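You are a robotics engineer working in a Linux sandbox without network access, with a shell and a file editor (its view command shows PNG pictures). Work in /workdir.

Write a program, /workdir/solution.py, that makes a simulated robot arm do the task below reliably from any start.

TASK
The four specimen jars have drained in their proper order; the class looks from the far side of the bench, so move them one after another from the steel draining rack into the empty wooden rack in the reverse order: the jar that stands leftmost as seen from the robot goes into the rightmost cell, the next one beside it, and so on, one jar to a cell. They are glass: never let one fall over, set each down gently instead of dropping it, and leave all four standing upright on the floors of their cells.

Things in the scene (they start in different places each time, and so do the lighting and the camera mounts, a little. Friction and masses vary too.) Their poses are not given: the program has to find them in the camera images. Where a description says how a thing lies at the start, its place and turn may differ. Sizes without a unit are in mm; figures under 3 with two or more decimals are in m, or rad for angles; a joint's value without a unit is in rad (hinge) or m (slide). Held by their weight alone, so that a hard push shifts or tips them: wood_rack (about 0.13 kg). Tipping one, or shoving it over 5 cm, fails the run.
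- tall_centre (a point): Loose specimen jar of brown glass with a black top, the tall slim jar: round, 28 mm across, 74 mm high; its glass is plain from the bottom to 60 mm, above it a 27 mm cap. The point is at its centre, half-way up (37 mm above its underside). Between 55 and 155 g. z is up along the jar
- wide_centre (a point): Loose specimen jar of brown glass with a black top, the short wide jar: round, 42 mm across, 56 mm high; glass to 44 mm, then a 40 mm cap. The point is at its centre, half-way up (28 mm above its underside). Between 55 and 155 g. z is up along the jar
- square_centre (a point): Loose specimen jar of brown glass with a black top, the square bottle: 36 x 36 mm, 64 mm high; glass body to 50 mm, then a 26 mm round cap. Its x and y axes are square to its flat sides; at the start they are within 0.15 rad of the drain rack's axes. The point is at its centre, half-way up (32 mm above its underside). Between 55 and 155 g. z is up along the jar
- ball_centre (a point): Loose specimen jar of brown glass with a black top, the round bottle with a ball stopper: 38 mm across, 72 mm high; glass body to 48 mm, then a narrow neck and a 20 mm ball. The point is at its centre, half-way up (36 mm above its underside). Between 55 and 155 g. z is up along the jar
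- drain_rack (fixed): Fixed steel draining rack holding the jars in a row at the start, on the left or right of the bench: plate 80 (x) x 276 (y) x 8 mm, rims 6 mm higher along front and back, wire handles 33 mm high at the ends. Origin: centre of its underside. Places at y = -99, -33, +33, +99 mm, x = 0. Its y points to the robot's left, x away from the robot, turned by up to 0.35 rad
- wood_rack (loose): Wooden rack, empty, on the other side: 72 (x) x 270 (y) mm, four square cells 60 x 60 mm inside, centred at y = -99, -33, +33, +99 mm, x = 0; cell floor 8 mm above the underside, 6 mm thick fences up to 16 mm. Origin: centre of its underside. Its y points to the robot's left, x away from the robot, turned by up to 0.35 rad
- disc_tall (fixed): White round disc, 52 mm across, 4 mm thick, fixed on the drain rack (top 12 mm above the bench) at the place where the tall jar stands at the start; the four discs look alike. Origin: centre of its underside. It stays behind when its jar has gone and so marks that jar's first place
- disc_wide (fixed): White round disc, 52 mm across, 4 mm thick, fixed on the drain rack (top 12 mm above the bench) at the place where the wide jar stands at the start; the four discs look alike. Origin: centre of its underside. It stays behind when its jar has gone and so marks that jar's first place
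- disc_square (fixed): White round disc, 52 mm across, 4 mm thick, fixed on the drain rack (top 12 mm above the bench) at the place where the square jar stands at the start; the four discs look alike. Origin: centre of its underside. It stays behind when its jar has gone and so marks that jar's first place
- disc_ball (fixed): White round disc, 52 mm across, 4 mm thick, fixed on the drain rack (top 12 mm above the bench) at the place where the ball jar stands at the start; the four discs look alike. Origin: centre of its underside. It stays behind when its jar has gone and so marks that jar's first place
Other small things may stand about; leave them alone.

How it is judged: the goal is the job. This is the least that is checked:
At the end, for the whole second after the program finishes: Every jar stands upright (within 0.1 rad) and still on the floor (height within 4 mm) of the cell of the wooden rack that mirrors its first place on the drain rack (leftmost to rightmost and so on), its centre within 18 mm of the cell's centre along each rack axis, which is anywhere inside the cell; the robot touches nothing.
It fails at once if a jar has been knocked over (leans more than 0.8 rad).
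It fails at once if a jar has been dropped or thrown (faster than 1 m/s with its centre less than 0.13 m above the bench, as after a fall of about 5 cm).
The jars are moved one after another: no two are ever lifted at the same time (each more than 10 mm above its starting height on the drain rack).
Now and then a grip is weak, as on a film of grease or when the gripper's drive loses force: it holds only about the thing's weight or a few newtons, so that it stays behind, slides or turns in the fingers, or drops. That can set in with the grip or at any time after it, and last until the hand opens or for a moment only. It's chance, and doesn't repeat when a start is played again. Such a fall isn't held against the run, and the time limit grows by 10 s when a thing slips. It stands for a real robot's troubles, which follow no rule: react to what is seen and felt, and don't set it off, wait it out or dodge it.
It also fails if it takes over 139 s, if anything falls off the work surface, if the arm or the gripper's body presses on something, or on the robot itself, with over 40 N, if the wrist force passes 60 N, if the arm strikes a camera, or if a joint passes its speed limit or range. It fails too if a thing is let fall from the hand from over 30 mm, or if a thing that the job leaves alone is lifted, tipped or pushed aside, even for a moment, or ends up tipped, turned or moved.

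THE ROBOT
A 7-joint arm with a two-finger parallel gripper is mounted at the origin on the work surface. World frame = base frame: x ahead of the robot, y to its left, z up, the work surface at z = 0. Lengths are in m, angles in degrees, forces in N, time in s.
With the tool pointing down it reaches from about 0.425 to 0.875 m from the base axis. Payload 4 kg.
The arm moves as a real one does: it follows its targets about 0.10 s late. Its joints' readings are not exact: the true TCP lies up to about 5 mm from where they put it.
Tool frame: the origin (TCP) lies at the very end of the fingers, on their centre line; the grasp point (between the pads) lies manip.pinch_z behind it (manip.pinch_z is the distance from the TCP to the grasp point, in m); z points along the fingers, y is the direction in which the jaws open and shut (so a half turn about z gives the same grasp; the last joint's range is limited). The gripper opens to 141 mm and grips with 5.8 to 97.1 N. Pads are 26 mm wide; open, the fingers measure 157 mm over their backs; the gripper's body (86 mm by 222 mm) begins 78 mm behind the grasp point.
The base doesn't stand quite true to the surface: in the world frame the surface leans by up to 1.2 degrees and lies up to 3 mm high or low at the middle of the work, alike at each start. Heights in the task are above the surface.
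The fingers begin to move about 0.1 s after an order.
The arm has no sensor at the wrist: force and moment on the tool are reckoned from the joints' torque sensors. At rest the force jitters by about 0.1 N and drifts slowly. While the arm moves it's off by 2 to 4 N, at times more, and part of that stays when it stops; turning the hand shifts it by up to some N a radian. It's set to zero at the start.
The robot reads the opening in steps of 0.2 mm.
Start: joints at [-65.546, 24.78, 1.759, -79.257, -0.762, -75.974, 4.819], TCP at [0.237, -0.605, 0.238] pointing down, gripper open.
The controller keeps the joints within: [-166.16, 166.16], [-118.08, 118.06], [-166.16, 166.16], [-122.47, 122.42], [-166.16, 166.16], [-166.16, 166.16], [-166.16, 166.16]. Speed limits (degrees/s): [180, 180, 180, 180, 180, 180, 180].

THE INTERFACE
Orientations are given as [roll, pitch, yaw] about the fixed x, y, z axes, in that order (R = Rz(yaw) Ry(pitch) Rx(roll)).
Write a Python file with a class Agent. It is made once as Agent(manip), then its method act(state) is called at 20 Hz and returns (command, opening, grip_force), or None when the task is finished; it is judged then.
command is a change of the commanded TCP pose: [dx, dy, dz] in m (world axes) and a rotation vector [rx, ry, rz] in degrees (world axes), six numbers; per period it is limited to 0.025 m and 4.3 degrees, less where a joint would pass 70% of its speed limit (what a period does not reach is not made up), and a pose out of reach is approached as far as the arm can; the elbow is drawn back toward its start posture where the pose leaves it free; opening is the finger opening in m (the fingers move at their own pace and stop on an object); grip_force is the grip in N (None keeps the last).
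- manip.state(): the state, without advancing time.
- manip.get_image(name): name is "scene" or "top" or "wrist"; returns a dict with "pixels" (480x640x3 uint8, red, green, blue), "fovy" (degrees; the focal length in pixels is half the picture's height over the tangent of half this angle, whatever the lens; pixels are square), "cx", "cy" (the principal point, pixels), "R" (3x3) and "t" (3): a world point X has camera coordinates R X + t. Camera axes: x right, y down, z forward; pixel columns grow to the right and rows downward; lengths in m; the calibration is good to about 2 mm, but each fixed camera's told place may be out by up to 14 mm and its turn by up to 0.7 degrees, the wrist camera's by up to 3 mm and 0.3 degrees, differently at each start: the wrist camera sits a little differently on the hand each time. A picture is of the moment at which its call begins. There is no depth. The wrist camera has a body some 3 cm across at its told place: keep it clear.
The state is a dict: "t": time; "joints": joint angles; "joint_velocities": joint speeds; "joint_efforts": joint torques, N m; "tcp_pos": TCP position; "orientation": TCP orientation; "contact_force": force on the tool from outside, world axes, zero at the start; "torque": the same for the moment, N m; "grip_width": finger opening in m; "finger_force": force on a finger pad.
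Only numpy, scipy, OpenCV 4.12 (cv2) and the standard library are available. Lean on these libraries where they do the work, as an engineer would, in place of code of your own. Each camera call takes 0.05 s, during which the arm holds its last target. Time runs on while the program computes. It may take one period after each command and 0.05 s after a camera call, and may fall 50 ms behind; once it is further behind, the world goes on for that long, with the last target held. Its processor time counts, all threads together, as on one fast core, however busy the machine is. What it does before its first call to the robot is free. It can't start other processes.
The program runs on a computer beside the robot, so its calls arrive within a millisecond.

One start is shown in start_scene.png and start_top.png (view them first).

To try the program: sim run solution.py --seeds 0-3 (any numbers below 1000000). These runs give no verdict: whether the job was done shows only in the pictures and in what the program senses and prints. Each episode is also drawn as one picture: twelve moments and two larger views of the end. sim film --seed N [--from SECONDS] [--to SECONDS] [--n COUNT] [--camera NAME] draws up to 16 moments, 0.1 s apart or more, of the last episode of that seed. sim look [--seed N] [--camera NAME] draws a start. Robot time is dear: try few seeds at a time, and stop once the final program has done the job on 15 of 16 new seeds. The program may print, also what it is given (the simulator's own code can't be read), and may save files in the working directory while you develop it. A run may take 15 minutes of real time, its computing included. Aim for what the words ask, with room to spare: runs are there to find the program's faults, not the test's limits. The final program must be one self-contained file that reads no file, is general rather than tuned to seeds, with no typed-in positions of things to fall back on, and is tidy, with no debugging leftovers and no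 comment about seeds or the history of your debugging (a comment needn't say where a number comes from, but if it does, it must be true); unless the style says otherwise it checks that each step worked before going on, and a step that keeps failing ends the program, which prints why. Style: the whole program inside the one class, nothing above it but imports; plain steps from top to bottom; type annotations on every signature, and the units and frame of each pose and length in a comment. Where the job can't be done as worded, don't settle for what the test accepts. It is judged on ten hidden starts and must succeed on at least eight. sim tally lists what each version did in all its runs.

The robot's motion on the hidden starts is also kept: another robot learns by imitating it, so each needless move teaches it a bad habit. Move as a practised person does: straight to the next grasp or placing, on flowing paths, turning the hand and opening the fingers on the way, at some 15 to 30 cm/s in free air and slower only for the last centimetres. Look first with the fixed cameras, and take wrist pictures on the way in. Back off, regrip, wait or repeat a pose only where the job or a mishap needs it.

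View /workdir/start_scene.png

View /workdir/start_top.png

```bash
cd /workdir; ls -la; sim --help; sim run --help; sim look --help; sim film --help; nproc; python3 -V
```

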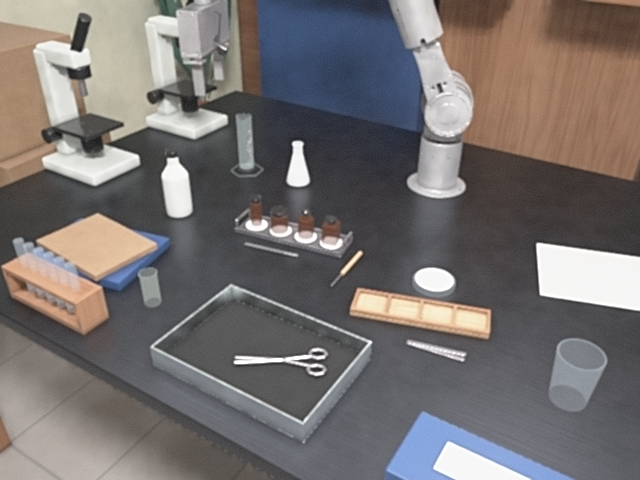

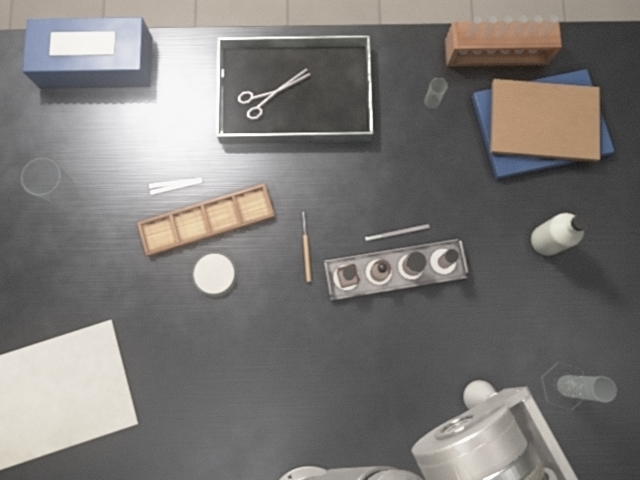

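```text
total 816
drwxr-xr-x  3 agent agent   4096 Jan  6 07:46 .
drwxr-xr-x 23 root  root    4096 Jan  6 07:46 ..
drwxr-xr-x  2 agent agent   4096 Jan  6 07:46 pics
-rw-r--r--  1 agent agent 432826 Jan  1  1970 start_scene.png
-rw-r--r--  1 agent agent 387465 Jan  1  1970 start_top.png
usage: sim [-h] {run,look,film,tally} ...

positional arguments:
  {run,look,film,tally}

options:
  -h, --help            show this help message and exit
usage: sim run [-h] [--seeds SEEDS] [--film] program

positional arguments:
  program

options:
  -h, --help     show this help message and exit
  --seeds SEEDS
  --film
usage: sim look [-h] [--seed SEED] [--camera CAMERA]

options:
  -h, --help       show this help message and exit
  --seed SEED
  --camera CAMERA
usage: sim film [-h] [--seed SEED] [--from START] [--to STOP] [--n N]
                [--camera CAMERA]

options:
  -h, --help       show this help message and exit
  --seed SEED
  --from START
  --to STOP
  --n N
  --camera CAMERA
4
Python 3.13.15
```

```bash
cd /workdir; for s in 0 1 2 3 4 5; do sim look --seed $s --camera top;  sim look --seed $s --camera scene; done; sim look --seed 0 --camera wrist; ls pics
```

```text
picture: /workdir/pics/look_1.png
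picture: /workdir/pics/look_2.png
picture: /workdir/pics/look_3.png
picture: /workdir/pics/look_4.png
picture: /workdir/pics/look_5.png
picture: /workdir/pics/look_6.png
picture: /workdir/pics/look_7.png
picture: /workdir/pics/look_8.png
picture: /workdir/pics/look_9.png
picture: /workdir/pics/look_10.png
picture: /workdir/pics/look_11.png
picture: /workdir/pics/look_12.png
picture: /workdir/pics/look_13.png
look_1.png
look_10.png
look_11.png
look_12.png
look_13.png
look_2.png
look_3.png
look_4.png
look_5.png
look_6.png
look_7.png
look_8.png
look_9.png
```

```bash
cd /workdir; python3 -c "
import cv2,numpy as np
L=lambda i:cv2.imread(f'pics/look_{i}.png')
print(L(1).shape)
cv2.imwrite('a.png',np.vstack([np.hstack([L(1),L(3),L(5)]),np.hstack([L(7),L(9),L(11)])]))
cv2.imwrite('b.png',np.vstack([np.hstack([L(2),L(4),L(6)]),np.hstack([L(8),L(10),L(12)])]))
"
```

View /workdir/a.png

View /workdir/b.png

View /workdir/pics/look_13.png

```text
(480, 640, 3)
```

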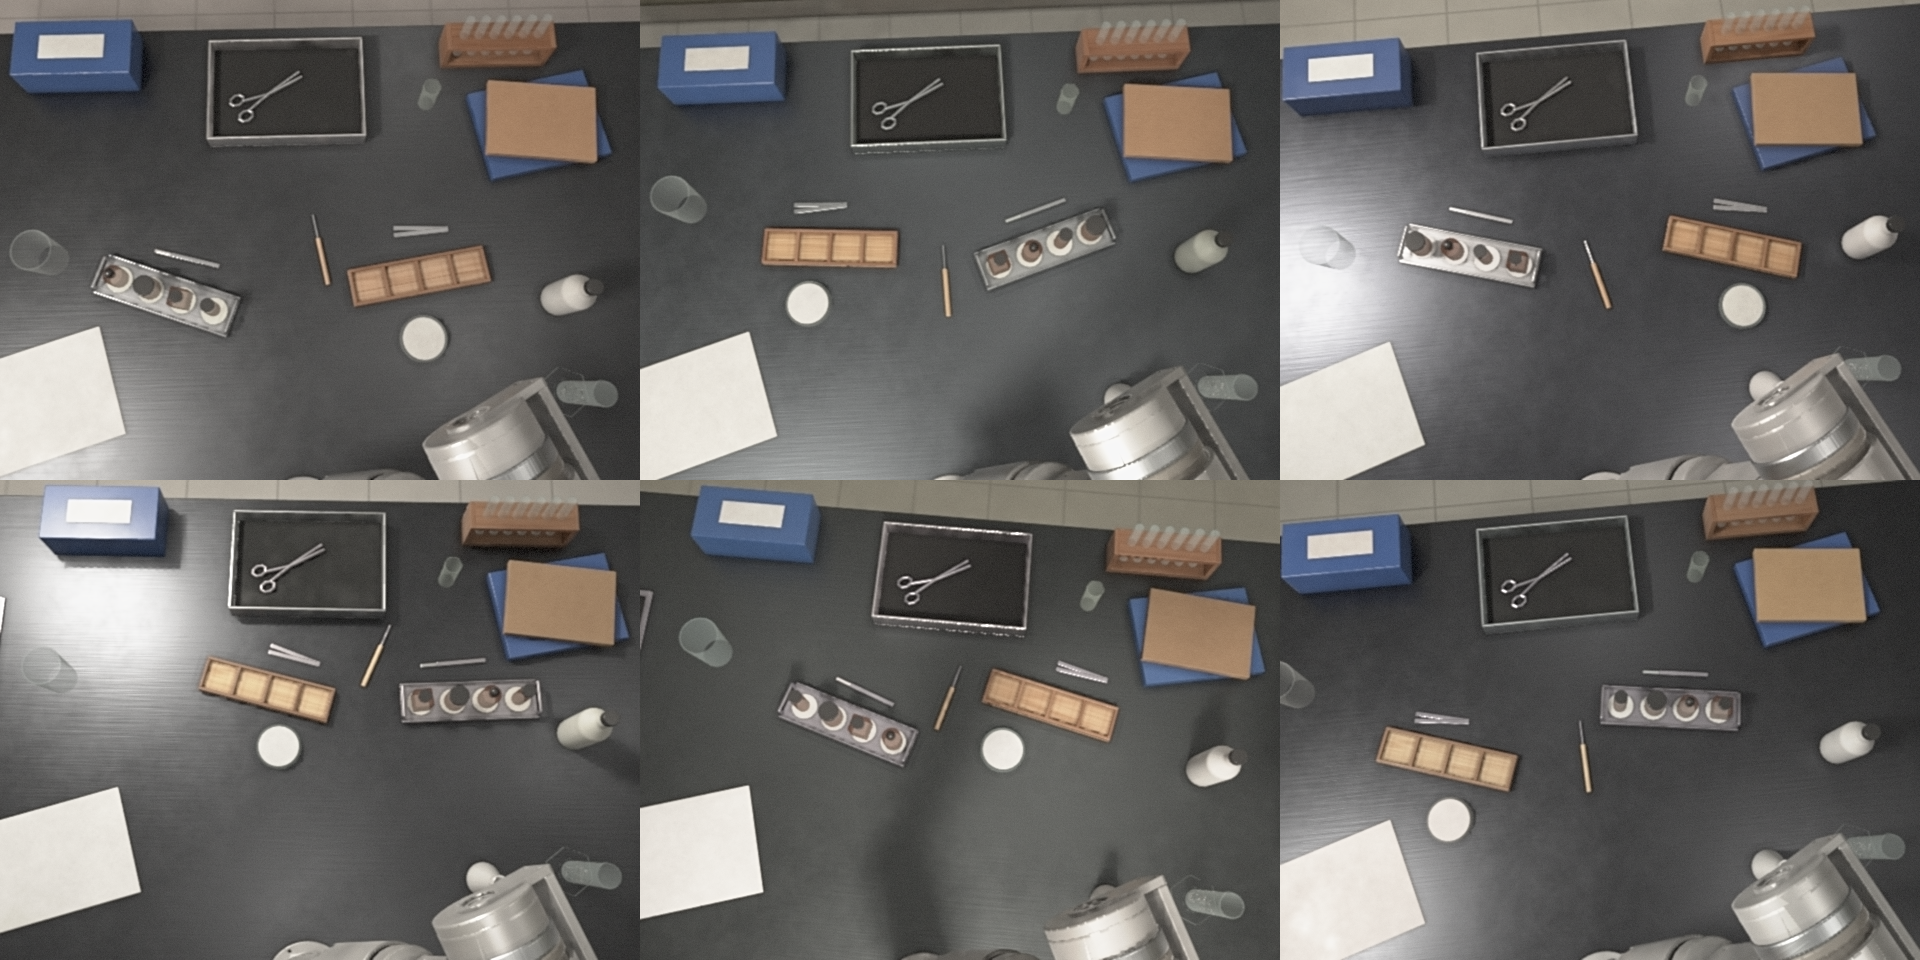

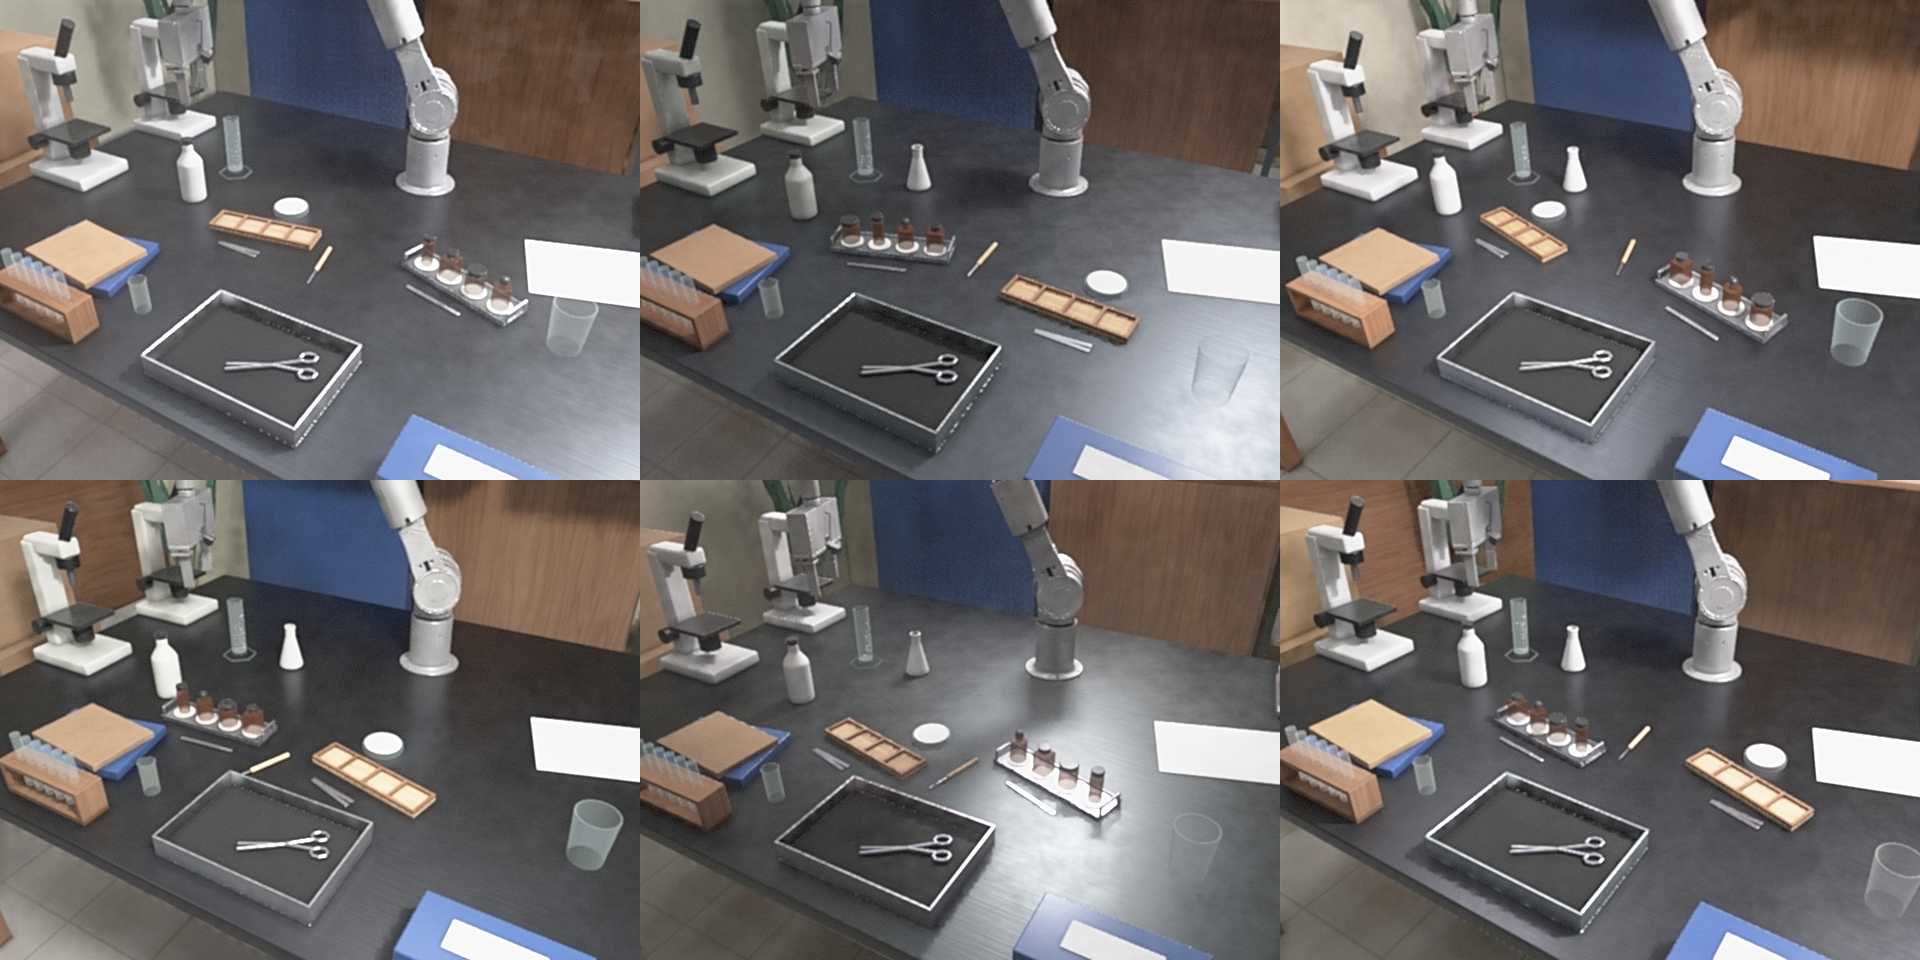

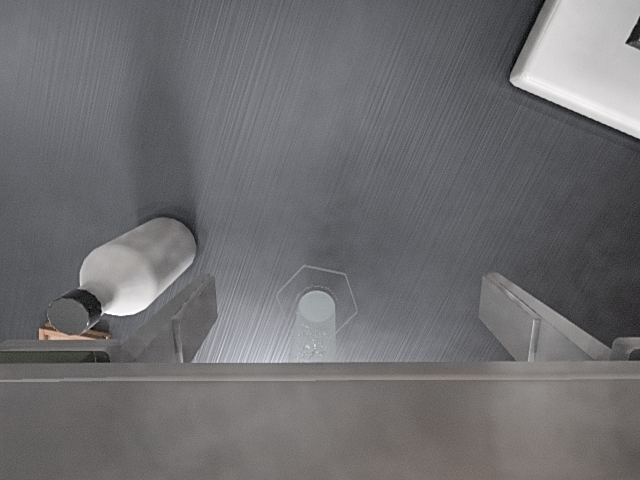

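```bash
cd /workdir; mkdir -p data; cat > grab.py <<'E'
import numpy as np, pickle, time, os
class Agent:
    def __init__(s, manip):
        s.m=manip
    def act(s, state):
        d={n:s.m.get_image(n) for n in ("top","scene","wrist")}
        d['state']=state
        n=len(os.listdir('/workdir/data'))
        pickle.dump(d,open(f'/workdir/data/s{n}.pkl','wb'))
        if n==0:
            print(state, s.m.pinch_z, [a for a in dir(s.m) if a[0]!='_'])
        for k in ("top","scene","wrist"):
            c=d[k]; R=np.array(c['R']); print(n,k,c['fovy'],c['cx'],c['cy'],np.round(-R.T@c['t'],3),np.round(R[2],3),np.round(R[0],3))
        return None
E
sim run grab.py --seeds 0-1; ls data
```

```text
seed 0: ran (1.45 s)
  peaks (forces smoothed over 0.04 s; joint_speed as a share of its limit): {'wrist_N': 0.94, 'joint_speed': 0.0}
  printed:
    1 top 43.61366697789446 316.19142002156565 241.63194636847092 [ 0.276 -0.01   1.181] [ 0.212 -0.022 -0.977] [-0.03  -0.999  0.016]
    1 scene 44.008711879961595 328.77181282313535 251.20229047614552 [1.445 0.531 0.761] [-0.73  -0.421 -0.539] [-0.499  0.866  0.   ]
    1 wrist 62.753605708641665 325.6170048674937 240.24732136467125 [ 0.277 -0.676  0.429] [-0.091  0.243 -0.966] [-0.932 -0.363 -0.003]
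seed 1: ran (1.45 s)
  peaks (forces smoothed over 0.04 s; joint_speed as a share of its limit): {'wrist_N': 0.94, 'joint_speed': 0.0}
  printed:
    {'t': 0.0, 'joints': array([-65.73012107,  25.05511846,   1.96166306, -79.53242489,
            -0.57283206, -75.82508832,   4.86772812]), 'joint_velocities': array([ 0.13333569, -0.44439668,  0.29839838,  0.50381373,  0.095524  ,
            0.16843617,  0.14292128]), 'joint_efforts': array([ 3.03949265e-01, -3.42308629e+01, -2.00945456e+00,  1.45900319e+01,
           -1.06697686e+00, -2.03942231e-01,  1.48920697e-02]), 'tcp_pos': array([ 0.23791611, -0.6035436 ,  0.23299138]), 'orientation': array([-179.75858154,    0.42035335,  -68.67465906]), 'contact_force': array([0., 0., 0.]), 'torque': array([ 0.0024679 , -0.00564645,  0.00167056]), 'finger_force': 0.0, 'grip_width': 0.1406} 0.0115 ['MotionError', 'get_image', 'pinch_z', 'state']
    0 top 43.61366697789446 316.19142002156565 241.63194636847092 [0.248 0.004 1.195] [ 0.221 -0.012 -0.975] [-0.039 -0.999  0.004]
    0 scene 44.008711879961595 328.77181282313535 251.20229047614552 [1.451 0.511 0.715] [-0.742 -0.411 -0.53 ] [-0.482  0.876 -0.004]
    0 wrist 62.753605708641665 325.6170048674937 240.24732136467125 [ 0.277 -0.676  0.429] [-0.091  0.243 -0.966] [-0.932 -0.363 -0.003]
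2 run
s0.pkl
s1.pkl
```

```bash
cd /workdir; rm data/*; cat > grab.py <<'E'
import numpy as np, pickle, time, os
class Agent:
    def __init__(s, manip):
        s.m=manip
    def act(s, state):
        d={n:s.m.get_image(n) for n in ("top","scene")}
        d['state']=state
        n='%06d'%(int(abs(d['top']['t'][0])*1e9)%1000000)
        pickle.dump(d,open(f'/workdir/data/s{n}.pkl','wb'))
        print(n)
        return None
E
sim run grab.py --seeds 0-15 | grep -v -e peaks -e printed | paste - - ; cat > rect.py <<'E'
import numpy as np,cv2,pickle,glob
def K(c):
    f=240/np.tan(np.radians(c['fovy'])/2); return np.array([[f,0,c['cx']],[0,f,c['cy']],[0,0,1]])
def rect(c,z,x1=.85,y1=.55,res=.002,size=(550,250)):
    A=np.array([[0,-res,x1],[-res,0,y1],[0,0,z],[0,0,1]])
    H=K(c)@np.c_[c['R'],c['t']]@A
    return cv2.warpPerspective(c['pixels'],H,size,flags=cv2.INTER_LINEAR|cv2.WARP_INVERSE_MAP)
if __name__=='__main__':
    ims=[rect(pickle.load(open(f,'rb'))['top'],.012) for f in sorted(glob.glob('data/s*.pkl'))]
    ims+= [ims[0]*0]*2
    cv2.imwrite('a.png',np.vstack([np.hstack(ims[i:i+3]) for i in range(0,18,3)])[...,::-1])
E
python3 rect.py
```

View /workdir/a.png

```text
seed 0: ran (1.4 s)	    060388
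seed 1: ran (1.4 s)	    354159
seed 2: ran (1.4 s)	    839594
seed 3: ran (1.4 s)	    884778
seed 4: ran (1.4 s)	    570252
seed 5: ran (1.4 s)	    537145
seed 6: ran (1.4 s)	    090376
seed 7: ran (1.4 s)	    646278
seed 8: ran (1.4 s)	    941721
seed 9: ran (1.4 s)	    021752
seed 10: ran (1.4 s)	    210453
seed 11: ran (1.4 s)	    482676
seed 12: ran (1.4 s)	    332947
seed 13: ran (1.4 s)	    504397
seed 14: ran (1.4 s)	    648798
seed 15: ran (1.4 s)	    350687
16 run
```

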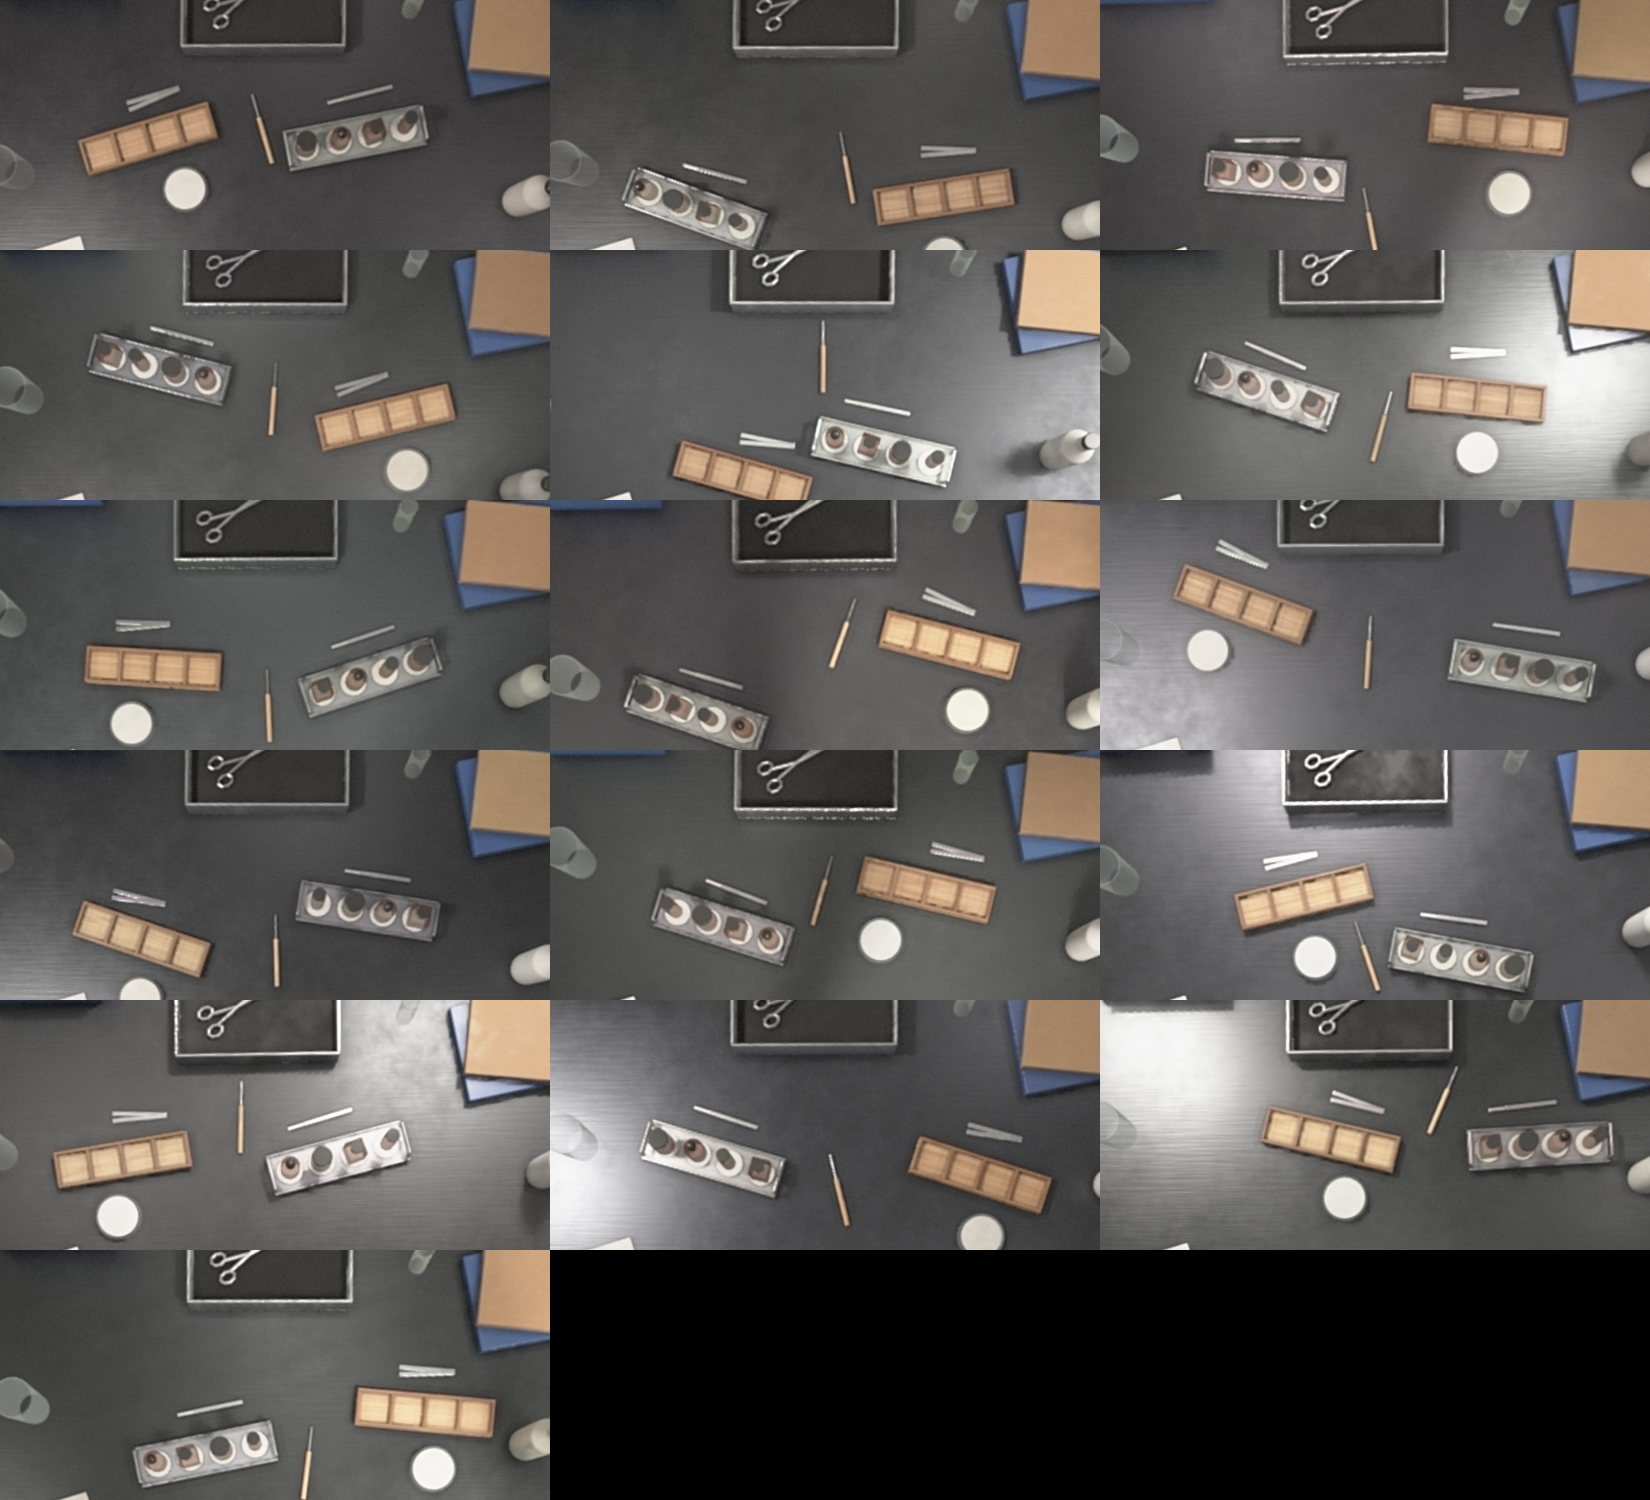

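```bash
cd /workdir; cat > coarse.py <<'E'
from rect import *
import time
RES=.003; X1=.9; Y1=.6; SZ=(400,220)
def feats(im):
    f=im.astype(np.float32)
    red=(f[...,0]-f[...,2])/(f.sum(2)/3+20)
    return red
def tmpl(kind,yaw,n=111):
    v,u=np.mgrid[:n,:n]; dx=-(v-n//2)*RES; dy=-(u-n//2)*RES
    x=np.cos(yaw)*dx+np.sin(yaw)*dy; y=-np.sin(yaw)*dx+np.cos(yaw)*dy
    if kind=='wood':
        a=(abs(x)<.036)&(abs(y)<.135); b=(abs(x)<.05)&(abs(y)<.15)&~a
        return (a/a.sum()-b/b.sum()).astype(np.float32)
def edges(im):
    g=np.log(cv2.cvtColor(im,cv2.COLOR_RGB2GRAY).astype(np.float32)+20)
    gx=cv2.Sobel(g,cv2.CV_32F,1,0)/8; gy=cv2.Sobel(g,cv2.CV_32F,0,1)/8
    return gx,gy
ims=[]
for f in sorted(glob.glob('data/s*.pkl')):
    d=pickle.load(open(f,'rb')); out=[]
    for cam in ('top','scene'):
        im=rect(d[cam],.012,X1,Y1,RES,SZ); r=feats(im); best=(-9,)
        for yaw in np.arange(-.4,.41,.05):
            s=cv2.filter2D(r,-1,tmpl('wood',yaw)); _,m,_,p=cv2.minMaxLoc(s)
            best=max(best,(m,X1-p[1]*RES,Y1-p[0]*RES,yaw))
        m,x,y,a=best
        out.append(np.round([m,x,y,a,min(np.hypot(x-np.sin(a)*k,y+np.cos(a)*k) for k in(-.099,.099))],3))
    print(f,*out)
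E
python3 coarse.py
```

```text
data/s021752.pkl [ 0.29   0.732 -0.519 -0.1    0.853] [ 0.245  0.678 -0.519 -0.15   0.811]
data/s060388.pkl [ 0.307  0.726 -0.525 -0.1    0.851] [ 0.22   0.657 -0.543 -0.15   0.806]
data/s090376.pkl [ 0.254  0.723 -0.531 -0.05   0.847] [ 0.222  0.69  -0.54  -0.15   0.832]
data/s210453.pkl [ 0.291  0.714 -0.522 -0.1    0.839] [ 0.214  0.681 -0.519 -0.15   0.813]
data/s332947.pkl [ 0.275  0.399  0.168 -0.25   0.381] [ 0.185  0.684 -0.525 -0.15   0.819]
data/s350687.pkl [ 0.234  0.555 -0.201 -0.1    0.574] [ 0.215  0.678 -0.513 -0.2    0.812]
data/s354159.pkl [ 0.298  0.516  0.243 -0.05   0.531] [ 0.259  0.696 -0.522 -0.15   0.828]
data/s482676.pkl [ 0.297  0.708 -0.525 -0.05   0.831] [ 0.224  0.675 -0.555 -0.1    0.823]
data/s504397.pkl [ 0.266  0.642  0.264 -0.35   0.632] [ 0.248  0.669 -0.531 -0.15   0.809]
data/s537145.pkl [ 0.306  0.714 -0.525 -0.1    0.84 ] [ 0.244  0.678 -0.558 -0.05   0.823]
data/s570252.pkl [ 0.288  0.702 -0.522 -0.1    0.828] [ 0.218  0.666 -0.558 -0.05   0.813]
data/s646278.pkl [ 0.299  0.726 -0.528 -0.05   0.848] [ 0.235  0.66  -0.531 -0.15   0.802]
data/s648798.pkl [ 0.217  0.723 -0.51  -0.1    0.841] [ 0.215  0.798 -0.525 -0.     0.905]
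data/s839594.pkl [ 0.279  0.501 -0.309 -0.3    0.572] [ 0.244  0.687 -0.504 -0.15   0.811]
data/s884778.pkl [ 0.298  0.729 -0.537 -0.05   0.855] [ 0.253  0.684 -0.534 -0.15   0.824]
data/s941721.pkl [ 0.313  0.723 -0.537 -0.05   0.85 ] [ 0.185  0.684 -0.543 -0.15   0.829]
```

```bash
cd /workdir; cat > coarse.py <<'E'
from rect import *
import time
cv2.setNumThreads(1)
RES=.003; X1=.85; Y1=.55; SZ=(367,200)
def wood(im):
    f=im.astype(np.float32)
    red=(f[...,0]-f[...,2])/(f.mean(2)+20)
    m=cv2.morphologyEx((red>.2).astype(np.uint8),cv2.MORPH_OPEN,np.ones((7,7)))
    out=[]
    for c in cv2.findContours(m,cv2.RETR_EXTERNAL,cv2.CHAIN_APPROX_SIMPLE)[0]:
        (u,v),(w,h),a=cv2.minAreaRect(c)
        if w<h: w,h,a=h,w,a-90
        out.append((abs(w*RES-.27)+abs(h*RES-.072),X1-v*RES,Y1-u*RES,-np.radians(a)))
    return sorted(out)
def field(gx,gy,c):
    m=gx*gx+gy*gy+c*c
    return (gx*gx-gy*gy)/m,2*gx*gy/m
def tm(yaw,n=111):
    v,u=np.mgrid[:n,:n]; dx=-(v-n//2)*RES; dy=-(u-n//2)*RES
    x=np.cos(yaw)*dx+np.sin(yaw)*dy; y=-np.sin(yaw)*dx+np.cos(yaw)*dy
    t=((abs(x)<.04)&(abs(y)<.138)).astype(np.float32)
    for k in (-.099,-.033,.033,.099): t+=np.hypot(x,y-k)<.026
    t=cv2.GaussianBlur(t,(0,0),.7)
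    a,b=field(cv2.Sobel(t,-1,1,0)/8,cv2.Sobel(t,-1,0,1)/8,.2); s=np.hypot(a,b).sum()
    return a/s,b/s
T={y:tm(y) for y in np.arange(-.4,.41,.05)}
def drain(im):
    g=np.log(cv2.cvtColor(im,cv2.COLOR_RGB2GRAY).astype(np.float32)+20)
    a,b=field(cv2.Sobel(g,-1,1,0)/8,cv2.Sobel(g,-1,0,1)/8,.04)
    S=np.array([cv2.filter2D(a,-1,t[0])+cv2.filter2D(b,-1,t[1]) for t in T.values()])
    M=S.max(0); out=[]
    for i in range(2):
        _,m,_,p=cv2.minMaxLoc(M); out.append((m,X1-p[1]*RES,Y1-p[0]*RES,list(T)[S[:,p[1],p[0]].argmax()])); cv2.circle(M,p,5 if 0 else 25,0,-1)
    return out
if __name__=='__main__':
  ims=[]
  for f in sorted(glob.glob('data/s*.pkl')):
    d=pickle.load(open(f,'rb')); t=time.time()
    im=rect(d['top'],.012,X1,Y1,RES,SZ); w=wood(im); dr=drain(im)
    w2=wood(rect(d['scene'],.012,X1,Y1,RES,SZ))
    print(f[5:],np.round(w[0],3),np.round(w2[0],3),np.round(dr,3).tolist(),round(time.time()-t,3))
E
python3 coarse.py
```

```text
s021752.pkl [0.02  0.573 0.254 0.294] [0.032 0.564 0.259 0.293] [[0.6, 0.577, -0.161, 0.2], [0.571, 0.574, 0.253, 0.3]] 0.133
s060388.pkl [ 0.021  0.457 -0.237  0.154] [ 0.065  0.417 -0.246  0.124] [[0.571, 0.433, 0.262, -0.35], [0.531, 0.457, -0.236, 0.15]] 0.114
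s090376.pkl [ 0.026  0.592 -0.245 -0.104] [ 0.053  0.601 -0.25  -0.119] [[0.607, 0.502, 0.199, -0.05], [0.585, 0.592, -0.245, -0.1]] 0.107
s210453.pkl [ 0.019  0.517 -0.22   0.234] [ 0.054  0.52  -0.206  0.211] [[0.578, 0.613, 0.232, -0.25], [0.549, 0.517, -0.221, 0.25]] 0.109
s332947.pkl [ 0.016  0.398  0.167 -0.274] [ 0.039  0.421  0.166 -0.291] [[0.567, 0.397, 0.166, -0.3], [0.556, 0.448, -0.116, -0.25]] 0.115
s350687.pkl [ 0.011  0.555 -0.201 -0.105] [ 0.048  0.558 -0.194 -0.136] [[0.551, 0.571, 0.22, -0.3], [0.513, 0.553, -0.203, -0.1]] 0.115
s354159.pkl [ 0.018  0.515  0.245 -0.057] [ 0.015  0.552  0.229 -0.071] [[0.592, 0.496, -0.188, 0.3], [0.59, 0.517, 0.244, -0.05]] 0.114
s482676.pkl [ 0.026  0.561 -0.247 -0.249] [ 0.112  0.584 -0.204 -0.291] [[0.614, 0.562, -0.248, -0.25], [0.591, 0.424, 0.259, -0.35]] 0.116
s504397.pkl [ 0.014  0.642  0.264 -0.352] [ 0.025  0.631  0.26  -0.371] [[0.546, 0.511, -0.293, -0.15], [0.527, 0.64, 0.265, -0.35]] 0.113
s537145.pkl [ 0.011  0.474  0.267 -0.333] [ 0.06   0.463  0.234 -0.33 ] [[0.592, 0.529, -0.182, -0.15], [0.562, 0.472, 0.265, -0.35]] 0.118
s570252.pkl [ 0.02   0.572 -0.201 -0.231] [ 0.046  0.563 -0.221 -0.253] [[0.61, 0.499, 0.208, -0.3], [0.567, 0.571, -0.203, -0.25]] 0.112
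s646278.pkl [0.01  0.555 0.143 0.228] [0.05  0.553 0.153 0.197] [[0.564, 0.433, -0.17, -0.2], [0.482, 0.55, 0.139, 0.2]] 0.112
s648798.pkl [0.016 0.531 0.306 0.161] [0.031 0.551 0.303 0.142] [[0.567, 0.529, 0.307, 0.2], [0.512, 0.535, -0.125, 0.25]] 0.111
s839594.pkl [ 0.027  0.501 -0.31  -0.306] [ 0.058  0.496 -0.283 -0.322] [[0.58, 0.502, -0.311, -0.3], [0.572, 0.535, 0.226, -0.3]] 0.114
s884778.pkl [ 0.014  0.571  0.087 -0.227] [ 0.054  0.584  0.1   -0.266] [[0.565, 0.559, -0.326, 0.05], [0.543, 0.571, 0.088, -0.25]] 0.111
s941721.pkl [ 0.027  0.526 -0.299 -0.087] [ 0.135  0.75  -0.485 -1.571] [[0.64, 0.442, 0.139, 0.2], [0.626, 0.526, -0.299, -0.1]] 0.114
```

```bash
cd /workdir; mkdir -p ex; (echo "import numpy as np,cv2,pickle,time"; sed -n '2,7p' rect.py; sed -n '4,/^if __name__/p' coarse.py | head -n -1; cat <<'E'
from scipy.spatial.transform import Rotation as Ro
class Agent:
    def __init__(s,m):
        s.m=m; s.g=s.run(); s.log=[]; s.pics=[]; s.op=.141
    def act(s,st):
        s.st=st; s.log.append((st,getattr(s,'p',None)))
        r=next(s.g,None)
        if r is None: pickle.dump((s.log,s.pics,s.info),open(f'/workdir/ex/{s.id}.pkl','wb'))
        return r
    def pic(s): s.pics.append((s.m.state(),s.m.get_image('wrist')))
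    def go(s,p,yaw,v=.2,every=0):
        p=np.array(p); p0=s.p.copy(); R0=s.R; R1=Ro.from_euler('xyz',[np.pi,0,yaw]); rv=(R1*R0.inv()).as_rotvec()
        n=int(max(np.linalg.norm(p-p0)/v,.8)*20); a0=0
        for i in range(1,n+1):
            a=.5-.5*np.cos(np.pi*i/n)
            s.p=p0+a*(p-p0)
            yield np.r_[(p-p0)*(a-a0),np.degrees(rv)*(a-a0)],s.op,20
            a0=a
            if every and i%every==0: s.pic()
        s.R=R1
    def wait(s,n):
        for i in range(n): yield np.zeros(6),s.op,20
    def run(s):
        top=s.m.get_image('top'); s.id='%06d'%(int(abs(top['t'][0])*1e9)%1000000)
        im=rect(top,.012,X1,Y1,RES,SZ); w=wood(im)[0][1:]; d=max(drain(im),key=lambda d:abs(d[2]-w[1]))[1:]
        s.info=(top,w,d); print(s.id,w,d)
        s.p=np.array(s.st['tcp_pos']); s.R=Ro.from_euler('xyz',s.st['orientation'],degrees=True)
        at=lambda r,k:(r[0]-np.sin(r[2])*k,r[1]+np.cos(r[2])*k)
        s.op=.075
        yield from s.go([*at(d,.099),.235],d[2]-np.pi/2,every=8)
        yield from s.wait(8); s.pic()
        yield from s.go([*at(d,.099),.12],d[2]-np.pi/2,every=5)
        yield from s.wait(8); s.pic(); print(s.p-s.st['tcp_pos'],s.st['joints'])
        yield from s.go([*at(w,-.099),.12],w[2]-np.pi/2,every=8)
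        yield from s.go([*at(w,-.099),.04],w[2]-np.pi/2,every=8)
        yield from s.wait(8); s.pic(); print(s.p-s.st['tcp_pos'],s.st['joints'],s.st['orientation'])
E
) > ex.py; sim run ex.py --seeds 12; sim run ex.py --seeds 2
```

```text
seed 12: ran (8.97 s, 0.07 s of it while the program computed)
  peaks (forces smoothed over 0.04 s; joint_speed as a share of its limit): {'wrist_N': 5.28, 'joint_speed': 0.54}
  printed:
    332947 (0.397902114868164, 0.16658886718750004, np.float64(-0.27365932630538337)) (0.44799999999999995, -0.11599999999999999, np.float64(-0.25000000000000006))
    [ 0.00137497  0.00157763 -0.00493012] [  -0.60829144   11.63938746    4.69653283 -113.92890491   -1.59874458
      -54.9030149   109.09249818]
    [ 0.00048476  0.00142875 -0.00568885] [  53.5424908    22.58738672  -41.71818779 -122.33505615   21.72327226
      -42.92607083  103.25978854] [ 179.75473859   -0.37935918 -105.54499941]
seed 12 drawn, picture: /workdir/pics/film_19_12.png
1 run
seed 2: ran (14.22 s, 0.07 s of it while the program computed)
  peaks (forces smoothed over 0.04 s; joint_speed as a share of its limit): {'wrist_N': 5.7, 'joint_speed': 0.37}
  printed:
    839594 (0.5006208724975585, -0.3096171875, np.float64(-0.30587886502916406)) (0.5349999999999999, 0.22600000000000003, np.float64(-0.30000000000000004))
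    [ 0.00194645  0.00242828 -0.00459438] [ 27.36715018  28.20636673   9.21446324 -89.48530521  -4.9159098
     -63.35247103 144.84046878]
    [ 0.00069432  0.00147875 -0.00473251] [-33.20112317  32.49841616  -4.07603617 -95.41138461   2.15976609
     -52.33207371  69.4680841 ] [ 179.69466866   -0.40106786 -107.4330787 ]
seed 2 drawn, picture: /workdir/pics/film_20_2.png
1 run
```

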